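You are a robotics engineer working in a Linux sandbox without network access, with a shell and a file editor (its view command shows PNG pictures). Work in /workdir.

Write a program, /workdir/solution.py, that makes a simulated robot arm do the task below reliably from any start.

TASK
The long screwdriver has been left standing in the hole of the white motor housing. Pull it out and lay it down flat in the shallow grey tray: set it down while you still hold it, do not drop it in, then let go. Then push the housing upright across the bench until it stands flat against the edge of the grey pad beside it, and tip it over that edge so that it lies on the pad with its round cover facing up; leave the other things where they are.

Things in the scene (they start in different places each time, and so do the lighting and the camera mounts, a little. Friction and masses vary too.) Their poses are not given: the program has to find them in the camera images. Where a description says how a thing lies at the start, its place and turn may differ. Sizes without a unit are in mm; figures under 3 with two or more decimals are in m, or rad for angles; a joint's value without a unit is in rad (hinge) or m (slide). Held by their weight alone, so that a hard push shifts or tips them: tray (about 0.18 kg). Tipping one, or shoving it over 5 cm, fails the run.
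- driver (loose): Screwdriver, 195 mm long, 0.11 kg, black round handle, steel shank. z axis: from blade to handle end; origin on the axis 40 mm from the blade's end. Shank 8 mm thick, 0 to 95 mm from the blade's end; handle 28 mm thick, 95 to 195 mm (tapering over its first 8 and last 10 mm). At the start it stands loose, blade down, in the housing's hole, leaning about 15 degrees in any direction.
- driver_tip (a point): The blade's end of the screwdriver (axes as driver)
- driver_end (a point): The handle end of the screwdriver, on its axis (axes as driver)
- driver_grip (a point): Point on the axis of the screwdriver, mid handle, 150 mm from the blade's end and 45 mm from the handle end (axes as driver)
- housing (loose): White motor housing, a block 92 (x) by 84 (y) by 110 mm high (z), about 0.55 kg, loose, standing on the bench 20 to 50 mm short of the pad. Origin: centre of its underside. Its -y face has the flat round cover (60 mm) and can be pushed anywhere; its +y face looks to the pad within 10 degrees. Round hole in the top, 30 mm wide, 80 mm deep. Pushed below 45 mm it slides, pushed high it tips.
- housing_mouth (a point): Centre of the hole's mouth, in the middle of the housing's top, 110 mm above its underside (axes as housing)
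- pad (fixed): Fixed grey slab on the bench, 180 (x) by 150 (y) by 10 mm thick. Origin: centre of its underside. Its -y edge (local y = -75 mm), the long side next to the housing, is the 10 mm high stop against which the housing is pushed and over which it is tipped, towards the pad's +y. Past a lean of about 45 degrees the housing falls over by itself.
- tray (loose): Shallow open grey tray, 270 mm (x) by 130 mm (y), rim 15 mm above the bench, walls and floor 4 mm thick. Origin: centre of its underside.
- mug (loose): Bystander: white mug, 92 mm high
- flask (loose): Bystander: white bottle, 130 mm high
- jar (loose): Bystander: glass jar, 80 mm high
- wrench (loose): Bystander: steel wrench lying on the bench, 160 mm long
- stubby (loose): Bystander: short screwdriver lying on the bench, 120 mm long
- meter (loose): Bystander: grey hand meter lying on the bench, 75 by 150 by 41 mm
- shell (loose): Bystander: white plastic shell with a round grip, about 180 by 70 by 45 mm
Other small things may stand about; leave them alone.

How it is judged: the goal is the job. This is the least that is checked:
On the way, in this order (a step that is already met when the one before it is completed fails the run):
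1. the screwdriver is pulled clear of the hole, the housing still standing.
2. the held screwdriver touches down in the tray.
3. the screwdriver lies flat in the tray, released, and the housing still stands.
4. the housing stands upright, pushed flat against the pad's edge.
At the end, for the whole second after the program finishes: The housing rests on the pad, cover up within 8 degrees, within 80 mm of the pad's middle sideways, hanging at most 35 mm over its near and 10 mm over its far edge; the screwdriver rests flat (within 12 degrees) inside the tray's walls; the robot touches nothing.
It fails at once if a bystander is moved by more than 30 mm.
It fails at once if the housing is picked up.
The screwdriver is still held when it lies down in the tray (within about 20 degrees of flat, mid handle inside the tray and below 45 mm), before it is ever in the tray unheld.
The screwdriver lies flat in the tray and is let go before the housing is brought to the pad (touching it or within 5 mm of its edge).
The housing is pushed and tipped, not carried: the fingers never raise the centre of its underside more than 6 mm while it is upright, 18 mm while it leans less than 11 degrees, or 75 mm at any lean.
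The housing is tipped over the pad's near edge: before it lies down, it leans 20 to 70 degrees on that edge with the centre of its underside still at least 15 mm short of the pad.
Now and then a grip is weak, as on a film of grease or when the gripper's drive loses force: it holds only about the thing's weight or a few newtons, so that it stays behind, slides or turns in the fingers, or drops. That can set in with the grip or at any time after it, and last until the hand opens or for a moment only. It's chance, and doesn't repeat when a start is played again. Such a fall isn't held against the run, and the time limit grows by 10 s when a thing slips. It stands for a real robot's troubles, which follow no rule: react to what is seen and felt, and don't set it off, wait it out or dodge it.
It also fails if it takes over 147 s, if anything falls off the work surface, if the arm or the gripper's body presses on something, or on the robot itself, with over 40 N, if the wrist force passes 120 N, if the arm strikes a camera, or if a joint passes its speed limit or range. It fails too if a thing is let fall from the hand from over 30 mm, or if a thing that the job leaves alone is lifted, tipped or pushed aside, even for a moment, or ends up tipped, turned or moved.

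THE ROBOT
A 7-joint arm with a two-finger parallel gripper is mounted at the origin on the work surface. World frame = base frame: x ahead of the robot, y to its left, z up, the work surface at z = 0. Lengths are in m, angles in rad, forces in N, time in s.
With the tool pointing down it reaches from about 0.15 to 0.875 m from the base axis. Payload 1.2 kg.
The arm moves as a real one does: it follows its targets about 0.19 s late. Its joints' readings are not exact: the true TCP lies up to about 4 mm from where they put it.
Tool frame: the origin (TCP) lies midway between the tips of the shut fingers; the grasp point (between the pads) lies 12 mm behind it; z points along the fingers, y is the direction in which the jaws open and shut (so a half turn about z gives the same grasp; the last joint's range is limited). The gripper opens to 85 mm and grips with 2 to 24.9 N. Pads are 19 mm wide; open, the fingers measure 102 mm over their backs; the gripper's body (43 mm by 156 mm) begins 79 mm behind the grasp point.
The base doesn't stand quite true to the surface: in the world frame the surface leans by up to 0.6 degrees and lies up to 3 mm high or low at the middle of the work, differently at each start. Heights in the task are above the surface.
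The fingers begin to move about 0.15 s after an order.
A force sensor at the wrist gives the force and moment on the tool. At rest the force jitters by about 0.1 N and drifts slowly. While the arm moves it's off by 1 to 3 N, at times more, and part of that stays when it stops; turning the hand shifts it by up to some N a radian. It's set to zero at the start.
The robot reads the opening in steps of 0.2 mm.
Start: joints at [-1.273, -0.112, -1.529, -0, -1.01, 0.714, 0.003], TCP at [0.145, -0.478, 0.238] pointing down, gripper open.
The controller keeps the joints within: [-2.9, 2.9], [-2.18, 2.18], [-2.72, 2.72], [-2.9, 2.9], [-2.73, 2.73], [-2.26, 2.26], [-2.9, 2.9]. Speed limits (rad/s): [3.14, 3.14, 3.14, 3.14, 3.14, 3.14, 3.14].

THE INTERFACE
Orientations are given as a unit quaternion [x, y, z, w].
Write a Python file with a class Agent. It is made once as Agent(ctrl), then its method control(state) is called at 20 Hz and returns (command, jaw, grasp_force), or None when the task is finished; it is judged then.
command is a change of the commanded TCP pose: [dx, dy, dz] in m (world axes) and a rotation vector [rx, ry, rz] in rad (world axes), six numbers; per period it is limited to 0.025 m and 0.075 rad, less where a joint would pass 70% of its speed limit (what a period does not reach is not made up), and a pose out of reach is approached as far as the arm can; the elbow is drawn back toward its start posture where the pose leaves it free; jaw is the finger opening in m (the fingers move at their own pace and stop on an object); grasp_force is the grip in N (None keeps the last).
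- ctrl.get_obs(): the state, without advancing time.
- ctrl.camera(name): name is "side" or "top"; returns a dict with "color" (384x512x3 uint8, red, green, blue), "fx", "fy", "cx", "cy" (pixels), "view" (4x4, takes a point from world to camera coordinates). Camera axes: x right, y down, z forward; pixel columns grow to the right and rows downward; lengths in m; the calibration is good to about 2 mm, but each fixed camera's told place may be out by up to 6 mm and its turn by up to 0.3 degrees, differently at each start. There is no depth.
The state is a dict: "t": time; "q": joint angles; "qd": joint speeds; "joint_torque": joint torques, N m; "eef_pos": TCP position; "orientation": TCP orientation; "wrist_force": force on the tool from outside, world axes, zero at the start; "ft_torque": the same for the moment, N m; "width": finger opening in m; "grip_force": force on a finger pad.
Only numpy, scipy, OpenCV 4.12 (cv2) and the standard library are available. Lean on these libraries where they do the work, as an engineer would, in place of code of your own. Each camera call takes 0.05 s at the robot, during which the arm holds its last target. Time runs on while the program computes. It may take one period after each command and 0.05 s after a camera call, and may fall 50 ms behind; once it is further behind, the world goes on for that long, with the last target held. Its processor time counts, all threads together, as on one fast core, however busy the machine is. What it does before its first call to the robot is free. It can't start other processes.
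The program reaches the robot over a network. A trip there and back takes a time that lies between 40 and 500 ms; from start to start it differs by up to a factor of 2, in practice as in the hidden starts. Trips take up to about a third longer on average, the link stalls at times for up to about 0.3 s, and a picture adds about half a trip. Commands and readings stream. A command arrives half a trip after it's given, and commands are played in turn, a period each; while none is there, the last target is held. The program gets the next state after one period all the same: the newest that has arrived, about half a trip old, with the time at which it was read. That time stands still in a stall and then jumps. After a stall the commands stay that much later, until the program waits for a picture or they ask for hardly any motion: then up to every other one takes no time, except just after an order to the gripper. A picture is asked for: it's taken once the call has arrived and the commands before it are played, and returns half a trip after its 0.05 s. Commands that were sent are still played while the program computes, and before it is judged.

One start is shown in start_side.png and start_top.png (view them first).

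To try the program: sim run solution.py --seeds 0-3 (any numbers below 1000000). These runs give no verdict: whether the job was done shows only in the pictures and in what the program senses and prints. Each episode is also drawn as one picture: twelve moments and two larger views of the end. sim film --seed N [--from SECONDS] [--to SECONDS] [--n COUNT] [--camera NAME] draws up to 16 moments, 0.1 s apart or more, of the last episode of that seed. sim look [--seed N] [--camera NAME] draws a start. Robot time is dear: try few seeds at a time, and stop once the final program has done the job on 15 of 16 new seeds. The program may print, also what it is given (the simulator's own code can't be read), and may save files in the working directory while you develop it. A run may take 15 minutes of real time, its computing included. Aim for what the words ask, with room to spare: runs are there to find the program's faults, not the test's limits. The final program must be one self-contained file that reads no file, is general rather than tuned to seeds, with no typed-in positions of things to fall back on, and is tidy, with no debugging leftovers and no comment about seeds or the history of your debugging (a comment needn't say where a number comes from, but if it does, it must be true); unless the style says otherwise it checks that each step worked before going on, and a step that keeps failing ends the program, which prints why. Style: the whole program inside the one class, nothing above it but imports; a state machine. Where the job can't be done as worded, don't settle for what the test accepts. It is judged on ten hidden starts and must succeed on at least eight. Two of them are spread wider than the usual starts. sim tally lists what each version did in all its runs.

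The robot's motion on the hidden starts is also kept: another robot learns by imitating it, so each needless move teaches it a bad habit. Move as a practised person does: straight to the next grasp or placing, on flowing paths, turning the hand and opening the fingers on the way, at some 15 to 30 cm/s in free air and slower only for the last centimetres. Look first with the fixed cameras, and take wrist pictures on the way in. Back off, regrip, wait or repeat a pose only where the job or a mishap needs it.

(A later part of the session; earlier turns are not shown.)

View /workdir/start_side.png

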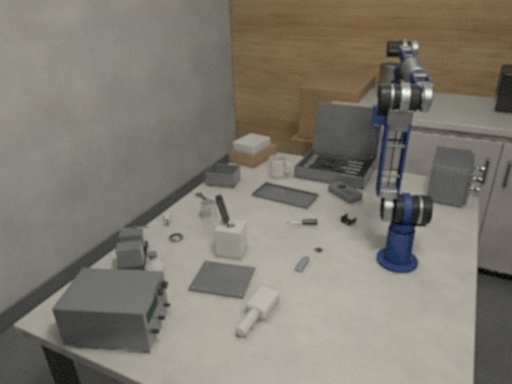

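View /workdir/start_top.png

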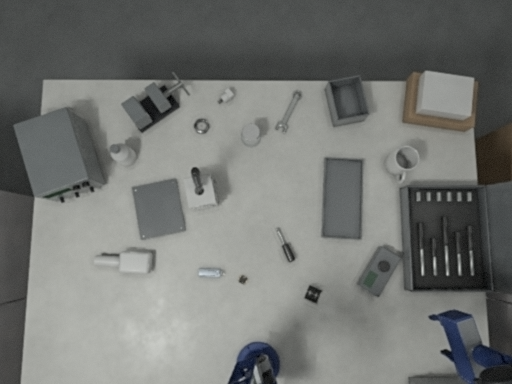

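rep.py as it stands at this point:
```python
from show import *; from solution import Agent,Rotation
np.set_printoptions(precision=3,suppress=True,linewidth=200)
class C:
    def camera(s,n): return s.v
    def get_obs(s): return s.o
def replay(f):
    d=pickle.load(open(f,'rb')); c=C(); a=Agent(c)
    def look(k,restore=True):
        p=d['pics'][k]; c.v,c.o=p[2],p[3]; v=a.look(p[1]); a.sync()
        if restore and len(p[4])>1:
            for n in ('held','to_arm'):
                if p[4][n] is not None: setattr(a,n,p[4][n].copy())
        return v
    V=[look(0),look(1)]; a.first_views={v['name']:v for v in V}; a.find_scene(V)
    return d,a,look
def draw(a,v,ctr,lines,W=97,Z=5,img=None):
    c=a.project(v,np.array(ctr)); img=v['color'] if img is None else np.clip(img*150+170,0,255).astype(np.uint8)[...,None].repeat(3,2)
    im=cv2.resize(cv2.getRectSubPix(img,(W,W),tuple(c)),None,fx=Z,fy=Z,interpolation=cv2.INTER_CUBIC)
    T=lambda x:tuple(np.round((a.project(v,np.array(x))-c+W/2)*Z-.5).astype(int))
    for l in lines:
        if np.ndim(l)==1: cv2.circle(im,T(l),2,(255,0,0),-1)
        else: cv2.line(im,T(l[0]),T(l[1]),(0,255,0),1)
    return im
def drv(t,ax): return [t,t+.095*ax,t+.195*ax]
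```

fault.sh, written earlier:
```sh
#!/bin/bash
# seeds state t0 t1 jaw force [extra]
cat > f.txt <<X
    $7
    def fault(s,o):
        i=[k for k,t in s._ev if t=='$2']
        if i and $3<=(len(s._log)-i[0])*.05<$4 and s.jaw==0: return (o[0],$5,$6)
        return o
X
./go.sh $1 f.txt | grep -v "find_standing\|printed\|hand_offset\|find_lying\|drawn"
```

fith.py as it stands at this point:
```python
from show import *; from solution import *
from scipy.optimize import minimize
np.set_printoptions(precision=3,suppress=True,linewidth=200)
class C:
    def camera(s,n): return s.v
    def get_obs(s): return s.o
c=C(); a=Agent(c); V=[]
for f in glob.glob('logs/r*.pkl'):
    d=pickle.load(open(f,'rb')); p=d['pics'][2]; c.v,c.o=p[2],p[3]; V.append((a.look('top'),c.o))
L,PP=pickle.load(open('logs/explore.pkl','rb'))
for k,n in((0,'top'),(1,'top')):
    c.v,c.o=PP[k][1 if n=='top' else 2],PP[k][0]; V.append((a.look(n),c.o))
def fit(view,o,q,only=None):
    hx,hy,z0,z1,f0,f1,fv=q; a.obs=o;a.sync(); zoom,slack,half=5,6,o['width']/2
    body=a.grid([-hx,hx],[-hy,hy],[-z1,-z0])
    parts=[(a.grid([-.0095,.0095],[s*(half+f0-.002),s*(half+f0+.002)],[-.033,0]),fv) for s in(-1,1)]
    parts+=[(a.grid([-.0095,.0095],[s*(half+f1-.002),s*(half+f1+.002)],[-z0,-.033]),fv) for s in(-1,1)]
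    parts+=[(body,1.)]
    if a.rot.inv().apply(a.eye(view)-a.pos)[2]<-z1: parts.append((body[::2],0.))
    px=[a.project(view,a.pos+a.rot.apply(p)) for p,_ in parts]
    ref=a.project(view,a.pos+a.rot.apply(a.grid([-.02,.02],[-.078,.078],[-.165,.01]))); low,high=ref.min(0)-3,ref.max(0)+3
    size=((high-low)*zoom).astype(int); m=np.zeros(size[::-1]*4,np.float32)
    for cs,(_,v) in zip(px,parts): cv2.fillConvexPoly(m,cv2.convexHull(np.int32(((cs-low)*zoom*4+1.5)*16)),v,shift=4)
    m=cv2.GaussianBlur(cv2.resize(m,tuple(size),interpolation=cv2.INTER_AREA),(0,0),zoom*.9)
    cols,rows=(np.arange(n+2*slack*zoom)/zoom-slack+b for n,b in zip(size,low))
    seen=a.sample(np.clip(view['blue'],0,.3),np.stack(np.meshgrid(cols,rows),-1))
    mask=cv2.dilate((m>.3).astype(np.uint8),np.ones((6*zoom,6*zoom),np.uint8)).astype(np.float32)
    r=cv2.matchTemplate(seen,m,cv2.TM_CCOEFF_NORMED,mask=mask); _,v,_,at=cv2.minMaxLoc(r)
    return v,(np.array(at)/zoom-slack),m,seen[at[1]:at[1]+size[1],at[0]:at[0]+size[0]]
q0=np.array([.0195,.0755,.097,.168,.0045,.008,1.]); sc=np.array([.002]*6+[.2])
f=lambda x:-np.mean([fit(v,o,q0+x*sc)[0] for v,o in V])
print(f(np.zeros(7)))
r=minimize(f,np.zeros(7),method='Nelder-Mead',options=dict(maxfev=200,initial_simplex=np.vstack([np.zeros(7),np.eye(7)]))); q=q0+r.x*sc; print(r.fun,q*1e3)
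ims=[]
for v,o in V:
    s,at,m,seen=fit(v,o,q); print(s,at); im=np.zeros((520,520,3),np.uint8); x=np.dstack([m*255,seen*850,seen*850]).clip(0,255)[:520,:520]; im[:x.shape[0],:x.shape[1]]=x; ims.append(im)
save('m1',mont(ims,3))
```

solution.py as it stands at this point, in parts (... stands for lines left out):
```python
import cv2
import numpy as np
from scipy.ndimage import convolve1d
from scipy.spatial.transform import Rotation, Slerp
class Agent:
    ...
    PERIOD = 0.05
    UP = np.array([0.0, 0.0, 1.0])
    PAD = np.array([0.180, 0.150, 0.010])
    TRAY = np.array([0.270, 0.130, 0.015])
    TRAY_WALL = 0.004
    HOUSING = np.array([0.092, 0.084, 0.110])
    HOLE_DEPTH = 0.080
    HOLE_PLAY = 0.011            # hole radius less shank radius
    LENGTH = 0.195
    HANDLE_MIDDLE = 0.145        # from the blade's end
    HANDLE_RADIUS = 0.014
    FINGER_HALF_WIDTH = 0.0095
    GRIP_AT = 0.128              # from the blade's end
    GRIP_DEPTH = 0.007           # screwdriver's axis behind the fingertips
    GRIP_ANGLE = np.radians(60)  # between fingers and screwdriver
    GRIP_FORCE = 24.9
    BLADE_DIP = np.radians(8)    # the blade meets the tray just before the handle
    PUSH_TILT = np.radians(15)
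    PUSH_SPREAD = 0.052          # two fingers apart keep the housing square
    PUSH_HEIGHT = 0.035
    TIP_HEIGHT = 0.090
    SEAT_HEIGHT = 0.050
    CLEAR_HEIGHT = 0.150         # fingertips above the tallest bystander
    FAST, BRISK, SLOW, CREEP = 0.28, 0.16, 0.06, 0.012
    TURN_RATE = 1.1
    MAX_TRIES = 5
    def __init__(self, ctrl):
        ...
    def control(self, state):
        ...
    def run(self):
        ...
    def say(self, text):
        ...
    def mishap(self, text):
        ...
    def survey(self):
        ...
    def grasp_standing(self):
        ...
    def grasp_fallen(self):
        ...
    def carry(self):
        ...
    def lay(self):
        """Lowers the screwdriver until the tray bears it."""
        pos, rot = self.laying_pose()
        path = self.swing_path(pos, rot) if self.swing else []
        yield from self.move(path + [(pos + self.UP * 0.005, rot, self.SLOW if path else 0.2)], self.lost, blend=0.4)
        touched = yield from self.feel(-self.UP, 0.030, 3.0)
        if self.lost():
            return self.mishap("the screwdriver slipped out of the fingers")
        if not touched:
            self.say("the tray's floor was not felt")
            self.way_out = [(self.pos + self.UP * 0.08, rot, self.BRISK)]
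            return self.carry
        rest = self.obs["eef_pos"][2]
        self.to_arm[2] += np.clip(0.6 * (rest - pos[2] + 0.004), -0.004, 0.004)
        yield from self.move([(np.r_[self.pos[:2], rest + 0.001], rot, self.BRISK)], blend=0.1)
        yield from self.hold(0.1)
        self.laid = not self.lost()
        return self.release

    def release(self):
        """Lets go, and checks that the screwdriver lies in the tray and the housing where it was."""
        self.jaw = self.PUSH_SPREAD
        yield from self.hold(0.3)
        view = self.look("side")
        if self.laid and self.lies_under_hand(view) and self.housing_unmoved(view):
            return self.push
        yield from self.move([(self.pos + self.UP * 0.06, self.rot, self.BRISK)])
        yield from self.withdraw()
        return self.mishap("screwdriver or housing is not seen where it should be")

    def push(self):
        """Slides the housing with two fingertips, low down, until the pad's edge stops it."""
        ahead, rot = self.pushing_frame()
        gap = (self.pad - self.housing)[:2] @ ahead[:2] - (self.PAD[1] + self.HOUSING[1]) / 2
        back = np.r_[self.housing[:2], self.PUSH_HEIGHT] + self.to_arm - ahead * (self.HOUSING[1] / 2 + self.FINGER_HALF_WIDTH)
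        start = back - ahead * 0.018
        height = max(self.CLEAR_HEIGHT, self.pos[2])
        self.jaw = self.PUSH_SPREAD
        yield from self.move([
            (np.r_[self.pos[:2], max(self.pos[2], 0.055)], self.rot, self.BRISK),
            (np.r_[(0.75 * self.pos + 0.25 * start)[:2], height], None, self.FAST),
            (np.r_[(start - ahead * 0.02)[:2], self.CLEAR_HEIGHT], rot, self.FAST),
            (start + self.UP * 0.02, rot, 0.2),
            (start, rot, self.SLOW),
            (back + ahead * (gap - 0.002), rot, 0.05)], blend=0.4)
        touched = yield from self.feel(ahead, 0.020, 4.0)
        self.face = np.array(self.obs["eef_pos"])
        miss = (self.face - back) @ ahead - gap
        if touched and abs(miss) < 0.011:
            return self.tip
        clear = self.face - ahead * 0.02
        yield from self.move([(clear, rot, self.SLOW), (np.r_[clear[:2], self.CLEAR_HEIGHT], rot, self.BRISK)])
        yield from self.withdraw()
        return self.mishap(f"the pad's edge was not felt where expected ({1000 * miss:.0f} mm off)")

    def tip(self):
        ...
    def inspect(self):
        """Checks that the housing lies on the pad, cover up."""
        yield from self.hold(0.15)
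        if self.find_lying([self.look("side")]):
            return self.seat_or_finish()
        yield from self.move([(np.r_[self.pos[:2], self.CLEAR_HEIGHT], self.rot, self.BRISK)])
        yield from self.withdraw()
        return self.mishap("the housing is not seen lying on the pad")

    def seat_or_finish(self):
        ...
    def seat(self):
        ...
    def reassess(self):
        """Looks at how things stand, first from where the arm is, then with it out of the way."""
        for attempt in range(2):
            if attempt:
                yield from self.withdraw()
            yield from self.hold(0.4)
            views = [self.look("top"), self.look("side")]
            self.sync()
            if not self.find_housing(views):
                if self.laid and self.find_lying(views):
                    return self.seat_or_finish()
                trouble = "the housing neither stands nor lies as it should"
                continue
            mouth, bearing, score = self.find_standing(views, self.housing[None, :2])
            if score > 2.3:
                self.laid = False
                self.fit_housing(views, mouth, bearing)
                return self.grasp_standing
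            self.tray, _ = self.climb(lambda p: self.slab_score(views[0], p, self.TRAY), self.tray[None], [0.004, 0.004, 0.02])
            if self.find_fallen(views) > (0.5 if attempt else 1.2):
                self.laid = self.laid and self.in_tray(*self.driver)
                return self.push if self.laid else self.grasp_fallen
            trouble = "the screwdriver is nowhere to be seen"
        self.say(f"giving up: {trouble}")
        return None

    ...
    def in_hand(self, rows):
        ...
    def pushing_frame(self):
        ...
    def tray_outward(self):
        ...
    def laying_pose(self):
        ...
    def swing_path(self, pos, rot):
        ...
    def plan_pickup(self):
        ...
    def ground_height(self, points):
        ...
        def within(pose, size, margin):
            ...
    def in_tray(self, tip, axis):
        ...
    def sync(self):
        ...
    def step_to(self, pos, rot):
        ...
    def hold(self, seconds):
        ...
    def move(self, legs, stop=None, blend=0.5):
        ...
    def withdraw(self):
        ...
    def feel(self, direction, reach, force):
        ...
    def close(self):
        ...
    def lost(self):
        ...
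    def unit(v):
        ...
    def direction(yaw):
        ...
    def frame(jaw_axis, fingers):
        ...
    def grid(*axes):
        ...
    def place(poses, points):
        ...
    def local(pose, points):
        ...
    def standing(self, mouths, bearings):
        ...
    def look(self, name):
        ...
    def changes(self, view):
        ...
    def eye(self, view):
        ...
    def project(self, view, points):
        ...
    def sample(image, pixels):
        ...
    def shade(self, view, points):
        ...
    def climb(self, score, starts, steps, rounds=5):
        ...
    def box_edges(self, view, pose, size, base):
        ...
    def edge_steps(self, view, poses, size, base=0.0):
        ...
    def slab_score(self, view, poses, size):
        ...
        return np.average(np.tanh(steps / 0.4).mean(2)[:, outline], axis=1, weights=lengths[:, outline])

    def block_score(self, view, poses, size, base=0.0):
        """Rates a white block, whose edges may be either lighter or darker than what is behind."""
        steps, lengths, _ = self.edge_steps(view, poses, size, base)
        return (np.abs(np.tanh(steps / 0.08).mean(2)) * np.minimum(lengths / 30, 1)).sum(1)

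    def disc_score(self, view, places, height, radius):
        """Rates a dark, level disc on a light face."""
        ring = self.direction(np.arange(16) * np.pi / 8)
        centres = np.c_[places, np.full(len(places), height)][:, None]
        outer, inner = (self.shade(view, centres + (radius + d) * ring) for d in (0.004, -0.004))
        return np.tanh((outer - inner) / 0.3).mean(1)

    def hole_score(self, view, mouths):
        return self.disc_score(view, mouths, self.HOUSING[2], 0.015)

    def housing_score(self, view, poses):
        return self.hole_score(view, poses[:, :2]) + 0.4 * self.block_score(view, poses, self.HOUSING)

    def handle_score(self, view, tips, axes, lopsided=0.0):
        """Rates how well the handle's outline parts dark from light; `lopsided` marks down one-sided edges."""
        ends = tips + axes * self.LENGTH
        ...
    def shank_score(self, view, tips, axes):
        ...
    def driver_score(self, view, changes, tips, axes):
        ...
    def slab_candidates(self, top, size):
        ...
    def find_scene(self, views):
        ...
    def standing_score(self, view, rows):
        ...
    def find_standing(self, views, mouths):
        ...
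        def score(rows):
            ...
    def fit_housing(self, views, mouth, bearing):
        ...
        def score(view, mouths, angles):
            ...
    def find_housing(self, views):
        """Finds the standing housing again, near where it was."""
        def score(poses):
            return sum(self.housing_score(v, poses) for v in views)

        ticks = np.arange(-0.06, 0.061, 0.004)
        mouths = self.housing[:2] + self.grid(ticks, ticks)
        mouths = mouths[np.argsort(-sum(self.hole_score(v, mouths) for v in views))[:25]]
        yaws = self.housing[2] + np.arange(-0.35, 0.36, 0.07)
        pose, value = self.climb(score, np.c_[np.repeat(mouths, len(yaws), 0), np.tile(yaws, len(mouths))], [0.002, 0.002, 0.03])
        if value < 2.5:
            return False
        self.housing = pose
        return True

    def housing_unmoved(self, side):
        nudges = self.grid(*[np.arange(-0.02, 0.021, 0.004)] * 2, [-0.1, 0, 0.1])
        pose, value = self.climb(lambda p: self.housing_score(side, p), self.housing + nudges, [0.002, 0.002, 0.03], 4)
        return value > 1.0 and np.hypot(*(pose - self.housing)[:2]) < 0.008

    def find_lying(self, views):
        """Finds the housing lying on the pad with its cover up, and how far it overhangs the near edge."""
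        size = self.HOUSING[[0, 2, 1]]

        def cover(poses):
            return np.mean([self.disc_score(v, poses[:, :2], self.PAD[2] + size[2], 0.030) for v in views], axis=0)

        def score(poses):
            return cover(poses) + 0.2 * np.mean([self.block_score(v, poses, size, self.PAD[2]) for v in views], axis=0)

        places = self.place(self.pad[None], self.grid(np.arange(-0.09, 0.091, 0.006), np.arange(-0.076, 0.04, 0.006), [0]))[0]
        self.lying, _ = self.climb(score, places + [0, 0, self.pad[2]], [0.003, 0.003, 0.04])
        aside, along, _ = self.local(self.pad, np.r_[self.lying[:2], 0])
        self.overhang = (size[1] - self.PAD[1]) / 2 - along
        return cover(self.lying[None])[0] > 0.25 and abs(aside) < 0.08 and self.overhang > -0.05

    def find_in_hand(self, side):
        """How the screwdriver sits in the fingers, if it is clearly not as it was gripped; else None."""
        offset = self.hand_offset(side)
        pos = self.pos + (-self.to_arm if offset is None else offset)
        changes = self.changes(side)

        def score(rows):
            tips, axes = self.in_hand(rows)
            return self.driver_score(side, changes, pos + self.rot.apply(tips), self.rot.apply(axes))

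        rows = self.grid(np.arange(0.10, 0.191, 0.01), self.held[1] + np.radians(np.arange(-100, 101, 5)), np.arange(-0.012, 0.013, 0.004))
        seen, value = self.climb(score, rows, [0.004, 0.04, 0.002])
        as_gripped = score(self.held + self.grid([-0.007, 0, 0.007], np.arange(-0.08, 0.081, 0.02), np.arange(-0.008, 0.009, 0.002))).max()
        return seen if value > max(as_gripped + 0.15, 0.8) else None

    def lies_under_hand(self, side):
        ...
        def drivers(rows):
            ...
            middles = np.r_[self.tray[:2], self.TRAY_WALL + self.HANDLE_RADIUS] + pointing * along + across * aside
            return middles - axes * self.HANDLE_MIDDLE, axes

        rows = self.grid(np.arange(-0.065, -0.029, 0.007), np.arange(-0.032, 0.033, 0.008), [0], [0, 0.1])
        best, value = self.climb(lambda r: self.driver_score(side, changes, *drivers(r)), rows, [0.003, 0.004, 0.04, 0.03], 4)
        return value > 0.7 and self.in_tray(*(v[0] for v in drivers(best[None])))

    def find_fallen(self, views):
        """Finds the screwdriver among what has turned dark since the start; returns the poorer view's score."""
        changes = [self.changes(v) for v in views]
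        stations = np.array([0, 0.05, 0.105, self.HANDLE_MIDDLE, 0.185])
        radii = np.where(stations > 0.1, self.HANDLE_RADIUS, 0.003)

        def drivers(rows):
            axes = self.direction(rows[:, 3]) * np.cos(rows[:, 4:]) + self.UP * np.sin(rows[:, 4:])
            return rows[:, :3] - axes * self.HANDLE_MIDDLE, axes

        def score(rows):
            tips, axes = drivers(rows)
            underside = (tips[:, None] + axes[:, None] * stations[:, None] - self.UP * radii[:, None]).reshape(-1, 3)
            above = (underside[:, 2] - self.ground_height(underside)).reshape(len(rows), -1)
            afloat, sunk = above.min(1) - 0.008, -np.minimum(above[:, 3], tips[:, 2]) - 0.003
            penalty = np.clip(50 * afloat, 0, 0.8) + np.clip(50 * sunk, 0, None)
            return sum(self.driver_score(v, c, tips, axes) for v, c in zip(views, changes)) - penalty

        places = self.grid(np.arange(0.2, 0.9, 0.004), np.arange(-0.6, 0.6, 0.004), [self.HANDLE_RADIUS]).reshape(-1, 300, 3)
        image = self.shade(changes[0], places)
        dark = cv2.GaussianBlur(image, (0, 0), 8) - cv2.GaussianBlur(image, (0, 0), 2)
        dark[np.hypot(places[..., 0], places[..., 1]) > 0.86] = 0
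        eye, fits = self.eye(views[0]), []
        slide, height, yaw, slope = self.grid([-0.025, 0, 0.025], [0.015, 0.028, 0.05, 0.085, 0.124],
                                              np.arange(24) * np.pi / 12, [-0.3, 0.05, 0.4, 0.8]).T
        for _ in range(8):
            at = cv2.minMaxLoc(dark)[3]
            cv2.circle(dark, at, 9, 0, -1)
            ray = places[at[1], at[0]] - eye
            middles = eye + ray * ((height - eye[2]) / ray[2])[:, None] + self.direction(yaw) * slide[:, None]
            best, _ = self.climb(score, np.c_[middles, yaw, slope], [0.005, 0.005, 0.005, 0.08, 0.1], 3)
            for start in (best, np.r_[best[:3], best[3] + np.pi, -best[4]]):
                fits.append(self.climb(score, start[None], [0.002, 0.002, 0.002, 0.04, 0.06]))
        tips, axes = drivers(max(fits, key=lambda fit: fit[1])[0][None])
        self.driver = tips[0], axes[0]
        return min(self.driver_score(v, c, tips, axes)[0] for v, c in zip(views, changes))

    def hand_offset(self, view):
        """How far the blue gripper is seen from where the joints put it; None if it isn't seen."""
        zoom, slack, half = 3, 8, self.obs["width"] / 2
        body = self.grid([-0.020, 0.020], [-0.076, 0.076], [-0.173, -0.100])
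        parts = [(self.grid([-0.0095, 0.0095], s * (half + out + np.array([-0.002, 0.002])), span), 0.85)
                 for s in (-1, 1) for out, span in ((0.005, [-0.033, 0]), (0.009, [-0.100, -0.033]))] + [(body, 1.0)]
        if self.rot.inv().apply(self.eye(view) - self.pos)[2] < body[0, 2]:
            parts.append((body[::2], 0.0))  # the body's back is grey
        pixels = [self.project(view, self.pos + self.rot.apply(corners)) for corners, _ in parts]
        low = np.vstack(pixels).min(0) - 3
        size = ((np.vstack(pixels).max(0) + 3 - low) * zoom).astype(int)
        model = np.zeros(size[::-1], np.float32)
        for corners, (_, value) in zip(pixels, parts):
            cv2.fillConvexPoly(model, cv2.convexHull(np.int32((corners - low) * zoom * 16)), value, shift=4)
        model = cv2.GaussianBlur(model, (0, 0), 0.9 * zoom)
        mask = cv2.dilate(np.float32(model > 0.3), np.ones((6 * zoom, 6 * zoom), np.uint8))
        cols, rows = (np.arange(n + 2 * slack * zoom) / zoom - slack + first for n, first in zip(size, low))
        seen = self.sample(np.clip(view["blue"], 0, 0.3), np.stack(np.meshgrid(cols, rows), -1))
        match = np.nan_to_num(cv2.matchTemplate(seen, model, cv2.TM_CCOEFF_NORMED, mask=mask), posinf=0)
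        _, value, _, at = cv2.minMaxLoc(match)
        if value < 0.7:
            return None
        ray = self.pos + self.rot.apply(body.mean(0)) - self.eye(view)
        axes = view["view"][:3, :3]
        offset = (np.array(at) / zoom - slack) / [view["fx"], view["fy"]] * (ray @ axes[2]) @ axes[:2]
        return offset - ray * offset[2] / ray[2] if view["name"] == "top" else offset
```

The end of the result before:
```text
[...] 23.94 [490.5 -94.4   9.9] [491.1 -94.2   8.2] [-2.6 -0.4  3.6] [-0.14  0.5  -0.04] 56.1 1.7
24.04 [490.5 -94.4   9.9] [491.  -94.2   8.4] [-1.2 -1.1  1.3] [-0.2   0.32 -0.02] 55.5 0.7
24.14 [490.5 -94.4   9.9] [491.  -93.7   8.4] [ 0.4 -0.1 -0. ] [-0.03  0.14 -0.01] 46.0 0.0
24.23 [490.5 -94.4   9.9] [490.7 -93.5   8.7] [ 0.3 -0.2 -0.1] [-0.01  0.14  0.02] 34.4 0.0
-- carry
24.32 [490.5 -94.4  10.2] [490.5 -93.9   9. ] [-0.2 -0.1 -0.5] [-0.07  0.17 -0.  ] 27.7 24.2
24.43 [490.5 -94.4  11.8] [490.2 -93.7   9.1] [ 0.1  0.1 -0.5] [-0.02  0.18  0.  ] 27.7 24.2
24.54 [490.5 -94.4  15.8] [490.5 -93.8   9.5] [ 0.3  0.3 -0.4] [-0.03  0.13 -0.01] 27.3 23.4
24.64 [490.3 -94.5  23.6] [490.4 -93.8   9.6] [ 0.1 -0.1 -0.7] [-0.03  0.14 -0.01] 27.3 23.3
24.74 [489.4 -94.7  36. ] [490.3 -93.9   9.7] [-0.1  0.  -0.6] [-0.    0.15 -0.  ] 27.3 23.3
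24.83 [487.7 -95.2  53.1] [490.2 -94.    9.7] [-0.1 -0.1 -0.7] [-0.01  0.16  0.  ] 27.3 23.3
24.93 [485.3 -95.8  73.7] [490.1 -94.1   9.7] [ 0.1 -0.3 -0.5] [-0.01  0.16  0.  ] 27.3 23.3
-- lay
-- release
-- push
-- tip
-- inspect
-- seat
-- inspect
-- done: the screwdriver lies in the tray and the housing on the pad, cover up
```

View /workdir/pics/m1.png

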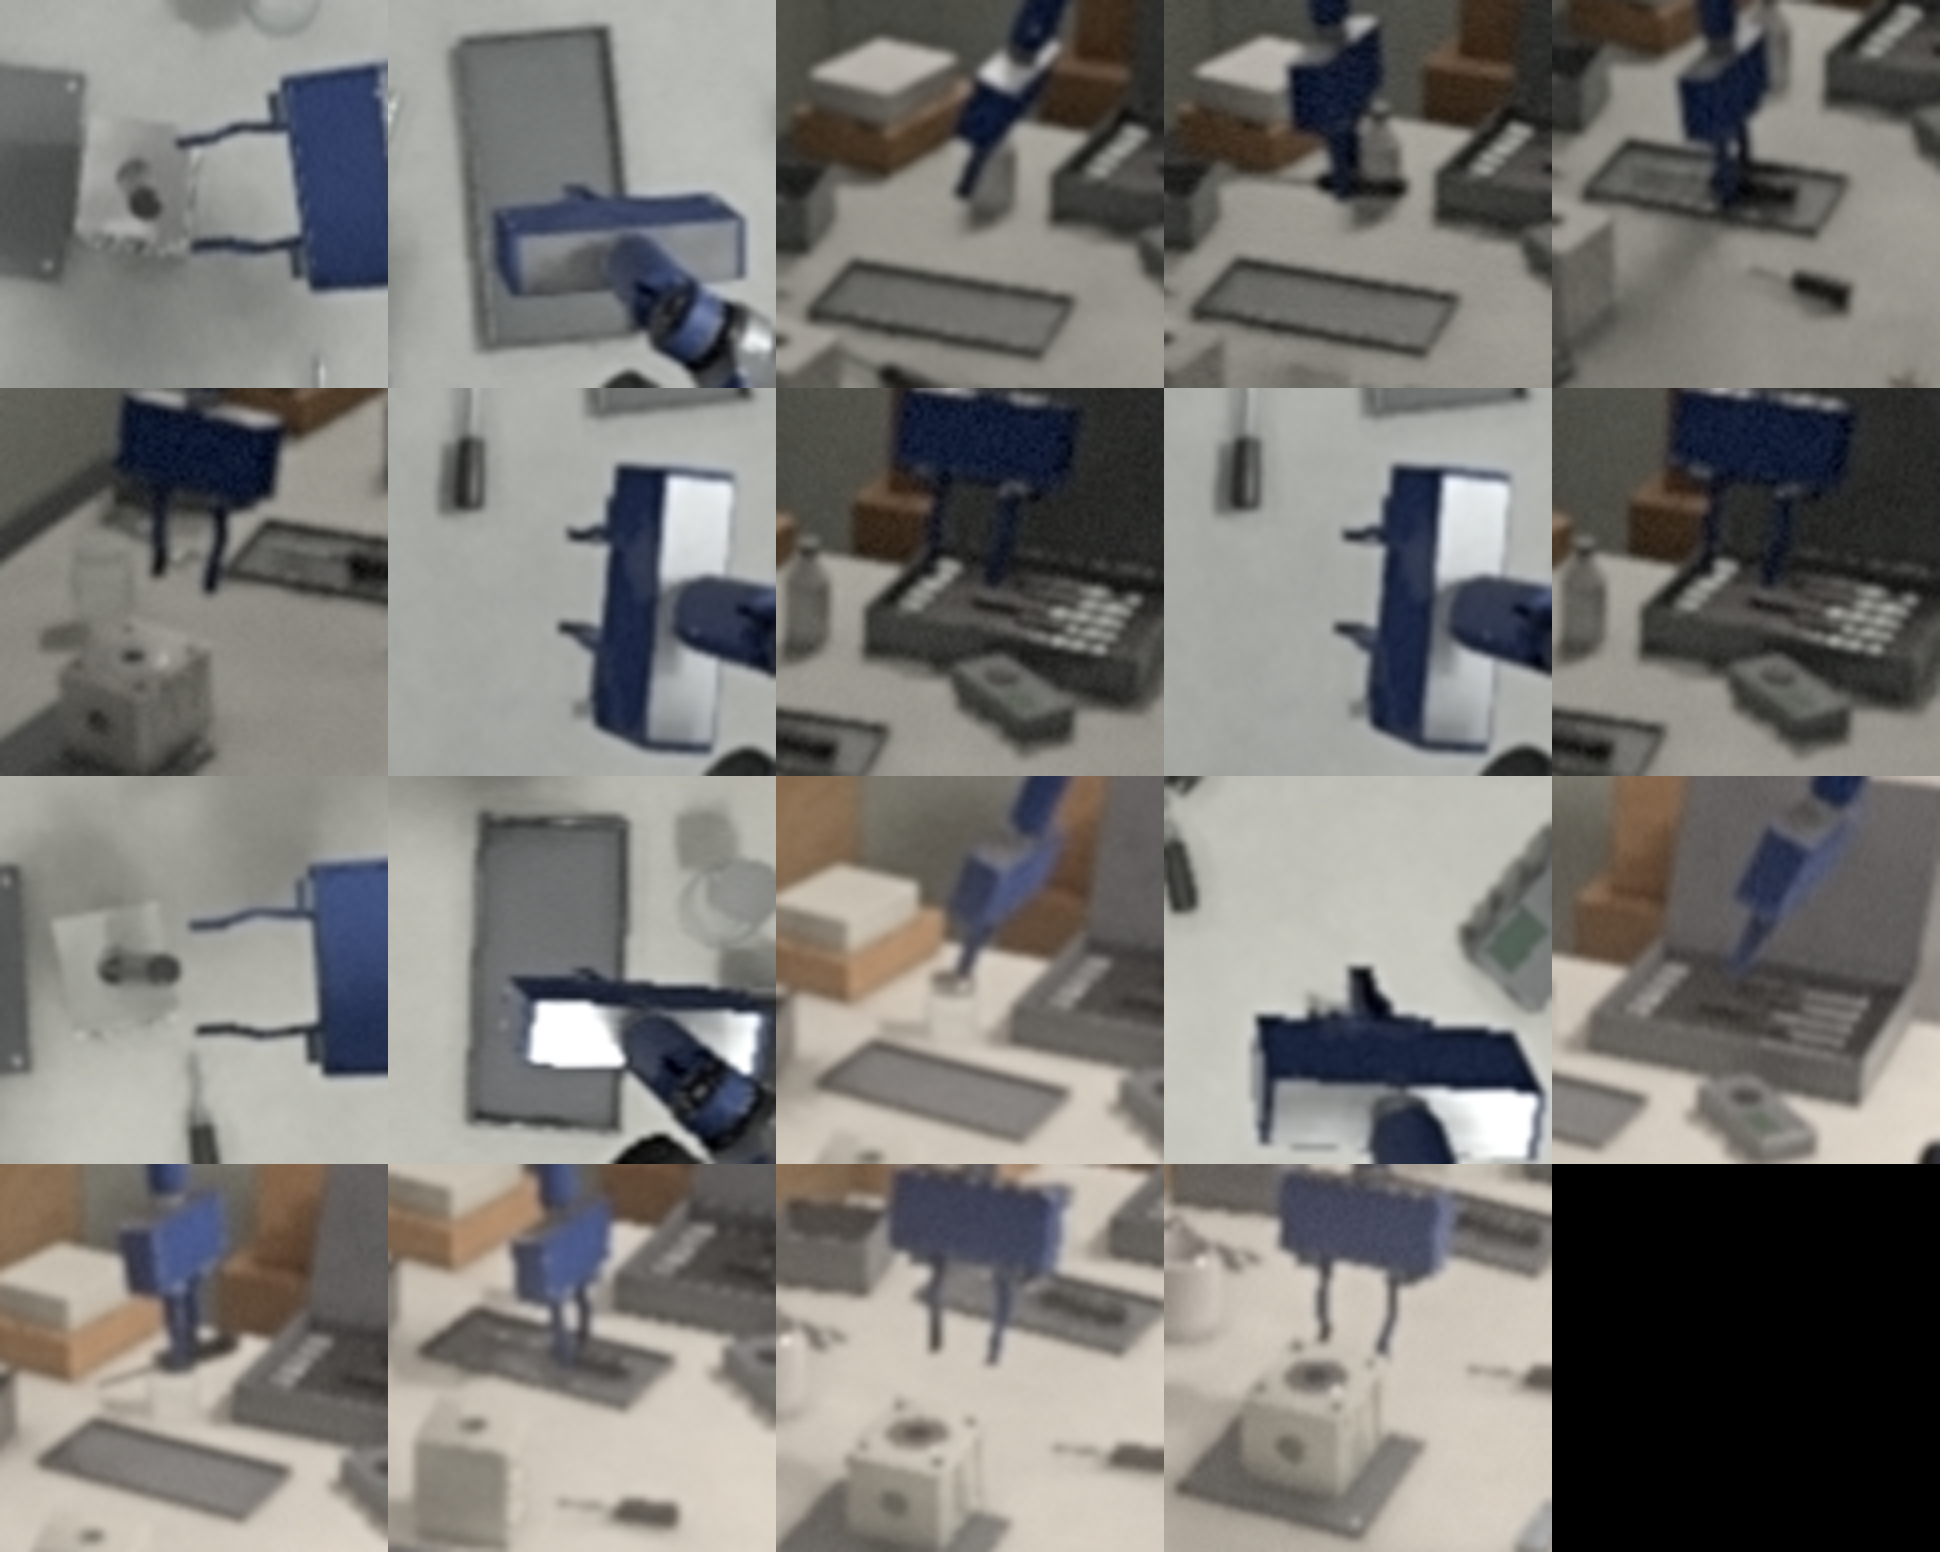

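```bash
cd /workdir; python3 - <<'E'
s=open('solution.py').read()
def rep(a,b,n=1):
    global s
    assert s.count(a)==n,(a,s.count(a)); s=s.replace(a,b)
def between(a,b,new):
    global s
    i=s.index(a); j=s.index(b,i); s=s[:i]+new+s[j:]
between("    def disc_score","    def housing_score",'''    def disc_score(self, view, poses, centre, radius, upright=False):
        """Rates a dark disc on a light face, level or (if `upright`) facing the thing's own y."""
        ring = self.direction(np.arange(16) * np.pi / 8)[:, [0, 2, 1] if upright else [0, 1, 2]]
        outer, inner = (self.shade(view, self.place(poses, centre + (radius + d) * ring)) for d in (0.004, -0.004))
        return np.tanh((outer - inner) / 0.3).mean(1)

    def hole_score(self, view, mouths):
        return self.disc_score(view, np.c_[mouths, np.zeros(len(mouths))], self.UP * self.HOUSING[2], 0.015)

''')
between("    def find_lying","    def find_in_hand",'''    def find_lying(self, views):
        """Finds the housing lying on the pad with its cover up, and how far it overhangs the near edge."""
        size = self.HOUSING[[0, 2, 1]]
        cover, mouth = self.UP * (self.PAD[2] + size[2]), np.array([0, size[1] / 2, self.PAD[2] + size[2] / 2])

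        def score(poses):
            # The metal cover may shine lighter or darker than the block; its hub is always dark.
            total = sum(np.abs(self.disc_score(v, poses, cover, 0.030)) + self.disc_score(v, poses, cover, 0.012)
                        + 0.3 * self.block_score(v, poses, size, self.PAD[2]) for v in views)
            return total / len(views) + self.disc_score(views[-1], poses, mouth, 0.015, upright=True)

        places = self.place(self.pad[None], self.grid(np.arange(-0.09, 0.091, 0.005), np.arange(-0.075, 0.03, 0.005), [0]))[0]
        self.lying, value = self.climb(score, places + [0, 0, self.pad[2]], [0.002, 0.002, 0.04])
        aside, along, _ = self.local(self.pad, np.r_[self.lying[:2], 0])
        self.overhang = (size[1] - self.PAD[1]) / 2 - along
        return value > 1.5 and abs(aside) < 0.08

''')
open('solution.py','w').write(s)
d=open('dbg.txt').read().replace("['aside']","['aside','value']").replace("print('    lying',r,","print('    lying',r,")
open('dbg.txt','w').write(d)
E
sed -i 's/\\|find_lying//' fault.sh
cat > t8.py <<'E'
from rep import *
import sys
def spy(a,fn,name,*x):
    out={}
    def tr(fr,ev,arg):
        if ev=='return' and fr.f_code is fn.__code__: out.update(fr.f_locals)
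    sys.setprofile(tr); r=fn(*x); sys.setprofile(None); return r,out
if __name__=='__main__':
  for f in sorted(glob.glob('logs/r*.pkl')):
    d,a,look=replay(f); s=f
    if len(d['pics'])<6 or d['pics'][4][1]=='top' and len(d['pics'])==6: continue
    for k,p in enumerate(d['pics']):
        if p[1]=='side' and (k==1 or k>=len(d['pics'])-3):
            r,o=spy(a,a.find_lying,'',[look(k)]); s+='  [%d] %.2f %.0f'%(k,o['value'],a.overhang*1e3)
    print(s)
  ims=[]
  for f,k in (('logs/r18587_20409.pkl',5),('logs/r18570_20412.pkl',3)):
    d,a,look=replay(f); V=[look(k),look(k+1)]; print(a.find_fallen(V),a.driver); t,ax=a.driver
    for v in V: ims+=[draw(a,v,t+.1*ax,drv(t,ax)),draw(a,v,t+.1*ax,drv(t,ax),img=a.changes(v)['shade'])]
  save('m1',mont(ims,4))
E
python3 t8.py
```

View /workdir/pics/m1.png

```text
logs/r17744_8133.pkl  [1] 0.85 18  [3] 0.81 19  [4] 0.84 36  [5] 3.54 32
logs/r17745_8137.pkl  [1] 1.19 41  [3] 1.24 40  [4] 1.25 41  [5] 2.90 34
logs/r17746_8136.pkl  [1] 0.82 -22  [3] 0.77 -21  [4] 0.82 -23  [5] 2.69 32
logs/r17809_8132.pkl  [1] 1.59 -31  [14] 1.62 -31  [16] 1.66 -31
logs/r18263_14868.pkl  [1] 1.16 14  [4] 1.10 -3  [5] 3.37 35  [6] 3.45 1
logs/r18265_14873.pkl  [1] 1.10 52  [4] 1.00 52  [5] 2.92 37  [6] 3.11 6
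logs/r18266_14872.pkl  [1] 1.59 -31  [4] 1.60 -31  [5] 2.62 36  [6] 2.49 4
logs/r18269_14870.pkl  [1] 0.96 -50  [4] 1.02 -28  [5] 3.10 36  [6] 3.15 7
logs/r18409_18428.pkl  [1] 0.85 9  [7] 0.92 8  [8] 2.98 33  [9] 3.32 -0
logs/r18475_19576.pkl  [1] 0.76 -7  [4] 0.80 -5  [5] 2.66 37  [6] 2.71 -1
logs/r18570_20412.pkl  [1] 1.26 6  [9] 2.79 43  [11] 2.78 44
logs/r18587_20409.pkl  [1] 1.01 -34  [8] 0.94 -8  [9] 2.63 33  [10] 2.83 -4
logs/r18667_22771.pkl  [1] 1.17 -48  [4] 1.15 -49  [5] 2.94 33  [6] 2.94 -4
1.1098754386026641 (array([ 0.588, -0.163,  0.046]), array([-0.824,  0.536, -0.185]))
2.102970477437458 (array([ 0.657, -0.068,  0.016]), array([-0.95 ,  0.31 ,  0.038]))
```

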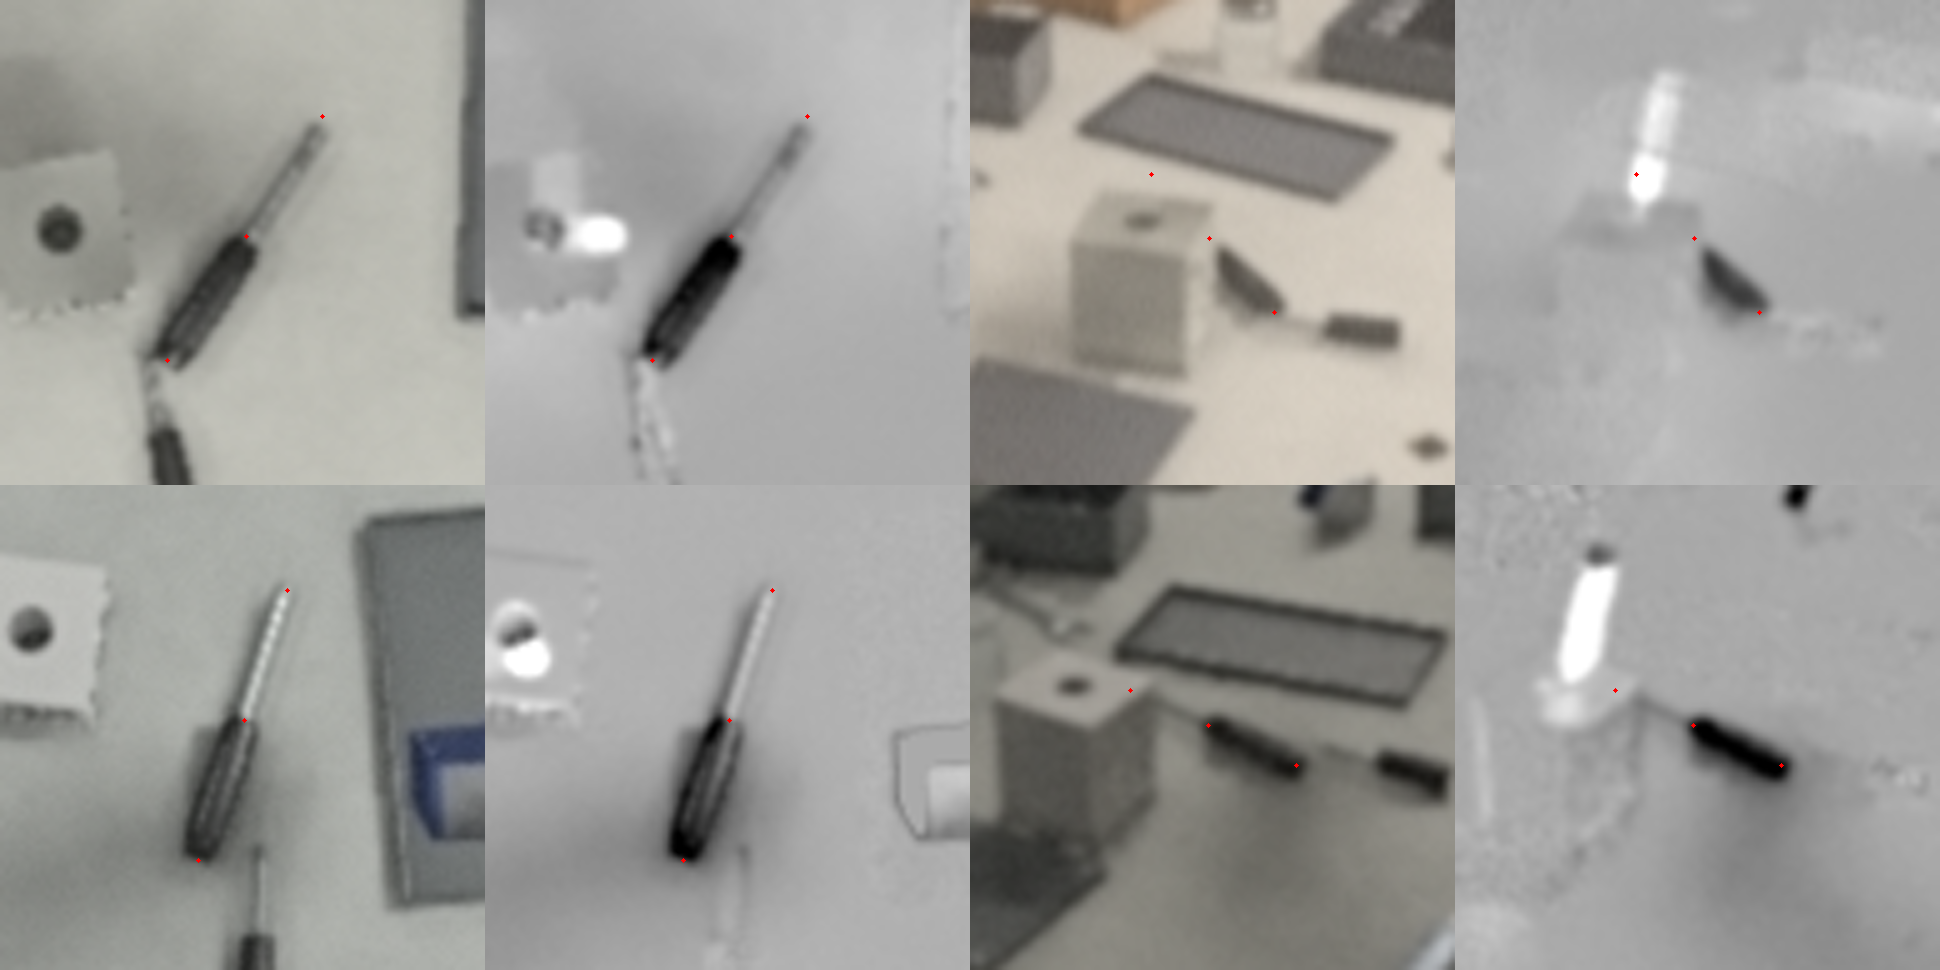

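```bash
cd /workdir; python3 - <<'E'
s=open('solution.py').read()
def rep(a,b,n=1):
    global s
    assert s.count(a)==n,(a,s.count(a)); s=s.replace(a,b)
def between(a,b,new):
    global s
    i=s.index(a); j=s.index(b,i); s=s[:i]+new+s[j:]
rep("return value > 1.5 and abs(aside) < 0.08","return value if abs(aside) < 0.08 else 0.0")
rep('''cover up, and how far it overhangs the near edge."""''','''cover up, and its overhang; returns the fit's score."""''')
rep('if self.find_lying([self.look("side")]):','if self.find_lying([self.look("side")]) > 2.0:')
rep("self.laid and self.find_lying(views):","self.laid and self.find_lying(views) > 1.5:")
rep("if value < 2.5:","if value < 2.8:")
rep("""        yield from self.move([(self.pos + self.UP * 0.06, self.rot, self.BRISK)])
        yield from self.withdraw()
""","")
rep("""        yield from self.move([(np.r_[self.pos[:2], self.CLEAR_HEIGHT], self.rot, self.BRISK)])
        yield from self.withdraw()
""","")
between("        clear = self.face - ahead","        return self.mishap(f\"the pad's","        yield from self.move([(self.face - ahead * 0.02, rot, self.SLOW)])\n")
rep('''        """Looks at how things stand, first from where the arm is, then with it out of the way."""
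        for attempt in range(2):
            if attempt:
                yield from self.withdraw()
''','''        """Looks at how things stand: from where the hand is if that is high up, else with it out of the way."""
        for withdrawn in (False, True):
            if withdrawn:
                yield from self.withdraw()
            elif self.pos[2] < self.CLEAR_HEIGHT - 0.005:
                continue
''')
rep("(0.5 if attempt else 1.2)","(0.7 if withdrawn else 1.4)")
between("        if not touched:\n            self.say(\"the tray","        self.to_arm[2] +=",'''        rest = self.obs["eef_pos"][2]
        if not touched or rest > pos[2] + 0.015:
            self.say("the tray's floor was not felt where expected")
            self.way_out = [(self.pos + self.UP * 0.08, rot, self.BRISK)]
            return self.carry
''')
between("    def find_fallen","    def hand_offset",'''    def fallen(self, rows):
        """Blade's ends and axes for rows of (x, y, z of the handle's middle, yaw, slope)."""
        axes = self.direction(rows[:, 3]) * np.cos(rows[:, 4:]) + self.UP * np.sin(rows[:, 4:])
        return rows[:, :3] - axes * self.HANDLE_MIDDLE, axes

    def behind_housing(self, view, points):
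        corners = self.place(self.housing[None], self.grid([-0.5, 0.5], [-0.5, 0.5], [0, 1]) * self.HOUSING)[0]
        outline = np.zeros_like(view["shade"])
        cv2.fillConvexPoly(outline, cv2.convexHull(np.int32(self.project(view, corners).round())), 1)
        further = (points - corners.mean(0))[..., :2] @ (corners.mean(0) - self.eye(view))[:2] > 0
        return self.sample(outline, self.project(view, points)) * further

    def find_fallen(self, views):
        """Finds the screwdriver among what has turned dark since the start; returns its score from above."""
        (top, side), changes = views, [self.changes(v) for v in views]
        stations = np.array([0, 0.05, 0.105, self.HANDLE_MIDDLE, 0.185])
        radii = np.where(stations > 0.1, self.HANDLE_RADIUS, 0.003)

        def score(rows):
            tips, axes = self.fallen(rows)
            spine = tips[:, None] + axes[:, None] * stations[:, None]
            room = spine[..., 2] - radii - self.ground_height(spine.reshape(-1, 3)).reshape(len(rows), -1)
            afloat, sunk = room.min(1) - 0.008, -np.minimum(room[:, 3], tips[:, 2]) - 0.003
            unlikely = np.clip(50 * afloat, 0, 0.8) + np.clip(50 * sunk, 0, None) + np.minimum(2 * np.abs(rows[:, 4]), 0.5)
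            seen = 1 - self.behind_housing(side, spine[:, 2:]).mean(1)
            return ((2.3 - seen) * self.driver_score(top, changes[0], tips, axes)
                    + seen * self.driver_score(side, changes[1], tips, axes) - unlikely)

        xs, ys = np.arange(0.2, 0.9, 0.004), np.arange(-0.6, 0.6, 0.004)
        places = self.grid(xs, ys, [self.HANDLE_RADIUS]).reshape(len(xs), len(ys), 3)
        image = self.shade(changes[0], places)
        dark = cv2.GaussianBlur(image, (0, 0), 8) - cv2.GaussianBlur(image, (0, 0), 2)
        dark[np.hypot(places[..., 0], places[..., 1]) > 0.86] = 0
        slide, height, yaw, slope = self.grid([-0.025, 0, 0.025], [0.015, 0.028, 0.05, 0.085, 0.124],
                                              np.arange(24) * np.pi / 12, [-0.3, 0.0, 0.4, 0.8]).T
        eye, fits = self.eye(top), []
        for _ in range(10):
            at = cv2.minMaxLoc(dark)[3]
            cv2.circle(dark, at, 9, 0, -1)
            ray = places[at[1], at[0]] - eye
            middles = eye + ray * ((height - eye[2]) / ray[2])[:, None] + self.direction(yaw) * slide[:, None]
            fits.append(self.climb(score, np.c_[middles, yaw, slope], [0.005, 0.005, 0.005, 0.08, 0.1], 3))
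        starts = [row for best, _ in sorted(fits, key=lambda fit: -fit[1])[:4]
                  for row in (best, np.r_[best[:3], best[3] + np.pi, -best[4]])]
        fits = [self.climb(score, start[None], [0.003, 0.003, 0.003, 0.04, 0.06]) for start in starts]
        tips, axes = self.fallen(max(fits, key=lambda fit: fit[1])[0][None])
        self.driver = tips[0], axes[0]
        return self.driver_score(top, changes[0], tips, axes)[0]

''')
open('solution.py','w').write(s)
E
python3 -c "
from rep import *
for f,ks in (('logs/r17809_8132.pkl',range(5,17,2)),('logs/r18587_20409.pkl',(3,5)),('logs/r18570_20412.pkl',(3,10))):
  d,a,look=replay(f)
  for k in ks:
    V=[look(k),look(k+1)]; print(round(a.find_fallen(V),2),a.driver)
"
./fault.sh 14,15 carry 1.25 1.6 .045 20; ./fault.sh 16 lay .3 .6 .045 20; ./fault.sh 17 carry 1.5 3.2 0 2 GRIP_AT=.16; ./fault.sh 18 carry 2.5 2.8 .045 20
```

```text
2.08 (array([ 0.665, -0.31 ,  0.006]), array([-0.999, -0.046,  0.   ]))
1.31 (array([ 0.601, -0.24 ,  0.029]), array([-0.985, -0.166,  0.05 ]))
2.25 (array([ 0.294, -0.314,  0.016]), array([ 0.909, -0.418,  0.   ]))
2.27 (array([ 0.262, -0.302,  0.011]), array([ 0.855, -0.518,  0.   ]))
2.14 (array([ 0.664, -0.311,  0.006]), array([-0.999, -0.037,  0.   ]))
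1.06 (array([ 0.657, -0.283,  0.023]), array([-1.,  0.,  0.]))
2.85 (array([ 0.589, -0.162,  0.016]), array([-0.845,  0.534,  0.   ]))
2.85 (array([ 0.589, -0.163,  0.014]), array([-0.845,  0.535,  0.   ]))
2.43 (array([ 0.657, -0.068,  0.019]), array([-0.952,  0.305,  0.   ]))
2.61 (array([ 0.676, -0.178,  0.025]), array([-0.998, -0.053,  0.014]))
seed 14: ran (40.05 s, 0.82 s of it while the program computed)
  peaks (forces smoothed over 0.04 s; joint_speed as a share of its limit): {'wrist_N': 19.85, 'joint_speed': 0.45}
      9.75 s  the screwdriver slipped out of the fingers
        find_housing {'value': 5.277, 'pose': [0.489, 0.132, -0.134]}
        find_fallen {'tips': [[0.483, 0.058, 0.017]], 'axes': [[-0.451, -0.893, 0.0]]}
        fallen 2.67
        find_in_hand {'value': 1.826, 'as_gripped': 1.802, 'seen': [0.129, 1.631, -0.008], 'offset': [0.003, 0.004, -0.004]}
        rest 11.9 rel -3.8 grip 24.8
        lies_under_hand {'value': 1.911, 'best': [-0.045, -0.015, -0.088, -0.066]}
        housing_unmoved {'value': 2.414}
        push miss 2.8
        find_lying {'aside': -0.004, 'value': 3.033}
        lying 3.033426819650762 overhang 34
        find_lying {'aside': -0.004, 'value': 3.305}
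        lying 3.305281121351194 overhang -2
     38.55 s  done: the screwdriver lies in the tray and the housing on the pad, cover up
    logs/r18901_23694.pkl to_arm [ 3.  -6.6 -1.2] qmax [1.3 0.4 2.  1.  1.2 1.  1.9]
seed 15: ran (43.83 s, 0.84 s of it while the program computed)
  peaks (forces smoothed over 0.04 s; joint_speed as a share of its limit): {'wrist_N': 18.3, 'joint_speed': 0.42}
     10.83 s  the screwdriver slipped out of the fingers
        find_housing {'value': 5.289, 'pose': [0.455, 0.156, -0.272]}
        find_fallen {'tips': [[0.616, 0.034, 0.022]], 'axes': [[0.768, 0.641, -0.015]]}
        fallen 2.33
        find_in_hand {'value': 1.657, 'as_gripped': 1.612, 'seen': [0.121, -1.668, 0.005], 'offset': [0.0, 0.002, -0.004]}
        rest 5.1 rel -7.8 grip 25.4
        lies_under_hand {'value': 2.109, 'best': [-0.04, -0.02, -0.054, 0.01]}
        housing_unmoved {'value': 2.866}
        push miss 1.1
        find_lying {'aside': 0.01, 'value': 3.58}
        lying 3.580318397092224 overhang 40
        find_lying {'aside': 0.015, 'value': 3.512}
        lying 3.5115141498333498 overhang 5
     42.27 s  done: the screwdriver lies in the tray and the housing on the pad, cover up
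    logs/r18916_23696.pkl to_arm [-0.9 -3.7 -4. ] qmax [1.3 0.6 2.  0.7 1.2 1.  2. ]
2 run
seed 16: ran (30.66 s, 0.17 s of it while the program computed)
  peaks (forces smoothed over 0.04 s; joint_speed as a share of its limit): {'wrist_N': 25.01, 'joint_speed': 0.5}
        find_in_hand {'value': 2.164, 'as_gripped': 2.141, 'seen': [0.13, 1.087, 0.002], 'offset': [-0.007, -0.003, -0.0]}
        rest 31.4 rel 10.1 grip 26.3
        lies_under_hand {'value': 1.986, 'best': [-0.07, 0.008, 0.06, 0.034]}
        housing_unmoved {'value': 2.782}
        push miss 2.5
        find_lying {'aside': 0.01, 'value': 3.054}
        lying 3.0536013053667492 overhang 34
        find_lying {'aside': 0.01, 'value': 3.028}
        lying 3.0275128628480545 overhang -3
     29.11 s  done: the screwdriver lies in the tray and the housing on the pad, cover up
    logs/r18986_25895.pkl to_arm [1.9 1.8 4. ] qmax [1.3 0.5 2.1 0.8 1.1 1.  1.7]
1 run
seed 17: ran (32.7 s, 0.15 s of it while the program computed)
  peaks (forces smoothed over 0.04 s; joint_speed as a share of its limit): {'wrist_N': 10.35, 'joint_speed': 0.47}
        find_in_hand {'value': 1.104, 'as_gripped': 0.103, 'seen': [0.162, -0.053, -0.003], 'offset': [-0.007, -0.002, -0.003]}
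     11.63 s  it slid 2 mm and turned 63 degrees in the fingers
        rest 15.3 rel -3.2 grip 24.9
        lies_under_hand {'value': 1.212, 'best': [-0.053, 0.001, -0.088, -0.015]}
        housing_unmoved {'value': 1.706}
        push miss 0.2
        find_lying {'aside': -0.002, 'value': 2.508}
        lying 2.507918457728297 overhang 39
        find_lying {'aside': -0.003, 'value': 2.626}
        lying 2.625571052585467 overhang 2
     31.19 s  done: the screwdriver lies in the tray and the housing on the pad, cover up
    logs/r19059_26729.pkl to_arm [ 5.5 -6.2 -0.3] qmax [1.3 0.6 2.  0.8 1.1 1.2 1.6]
1 run
seed 18: ran (39.29 s, 0.8 s of it while the program computed)
  peaks (forces smoothed over 0.04 s; joint_speed as a share of its limit): {'wrist_N': 16.67, 'joint_speed': 0.37}
     11.25 s  the screwdriver slipped out of the fingers
        find_housing {'value': 5.425, 'pose': [0.565, 0.076, -0.389]}
        find_fallen {'tips': [[0.742, -0.01, 0.021]], 'axes': [[-0.992, -0.125, 0.0]]}
        fallen 2.72
        find_in_hand {'value': 2.101, 'as_gripped': 2.056, 'seen': [0.13, 1.571, 0.003], 'offset': [-0.001, 0.001, -0.002]}
        rest 18.7 rel -1.1 grip 24.9
        lies_under_hand {'value': 1.684, 'best': [-0.048, 0.008, 0.06, 0.066]}
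        housing_unmoved {'value': 2.258}
        push miss 0.5
        find_lying {'aside': -0.005, 'value': 3.524}
        lying 3.5243541324013625 overhang 39
        find_lying {'aside': -0.003, 'value': 3.595}
        lying 3.59521647492424 overhang 4
     37.79 s  done: the screwdriver lies in the tray and the housing on the pad, cover up
    logs/r19152_27563.pkl to_arm [-0.9 -2.9  2.9] qmax [1.3 0.6 1.8 1.  1.1 1.2 1.9]
1 run
```

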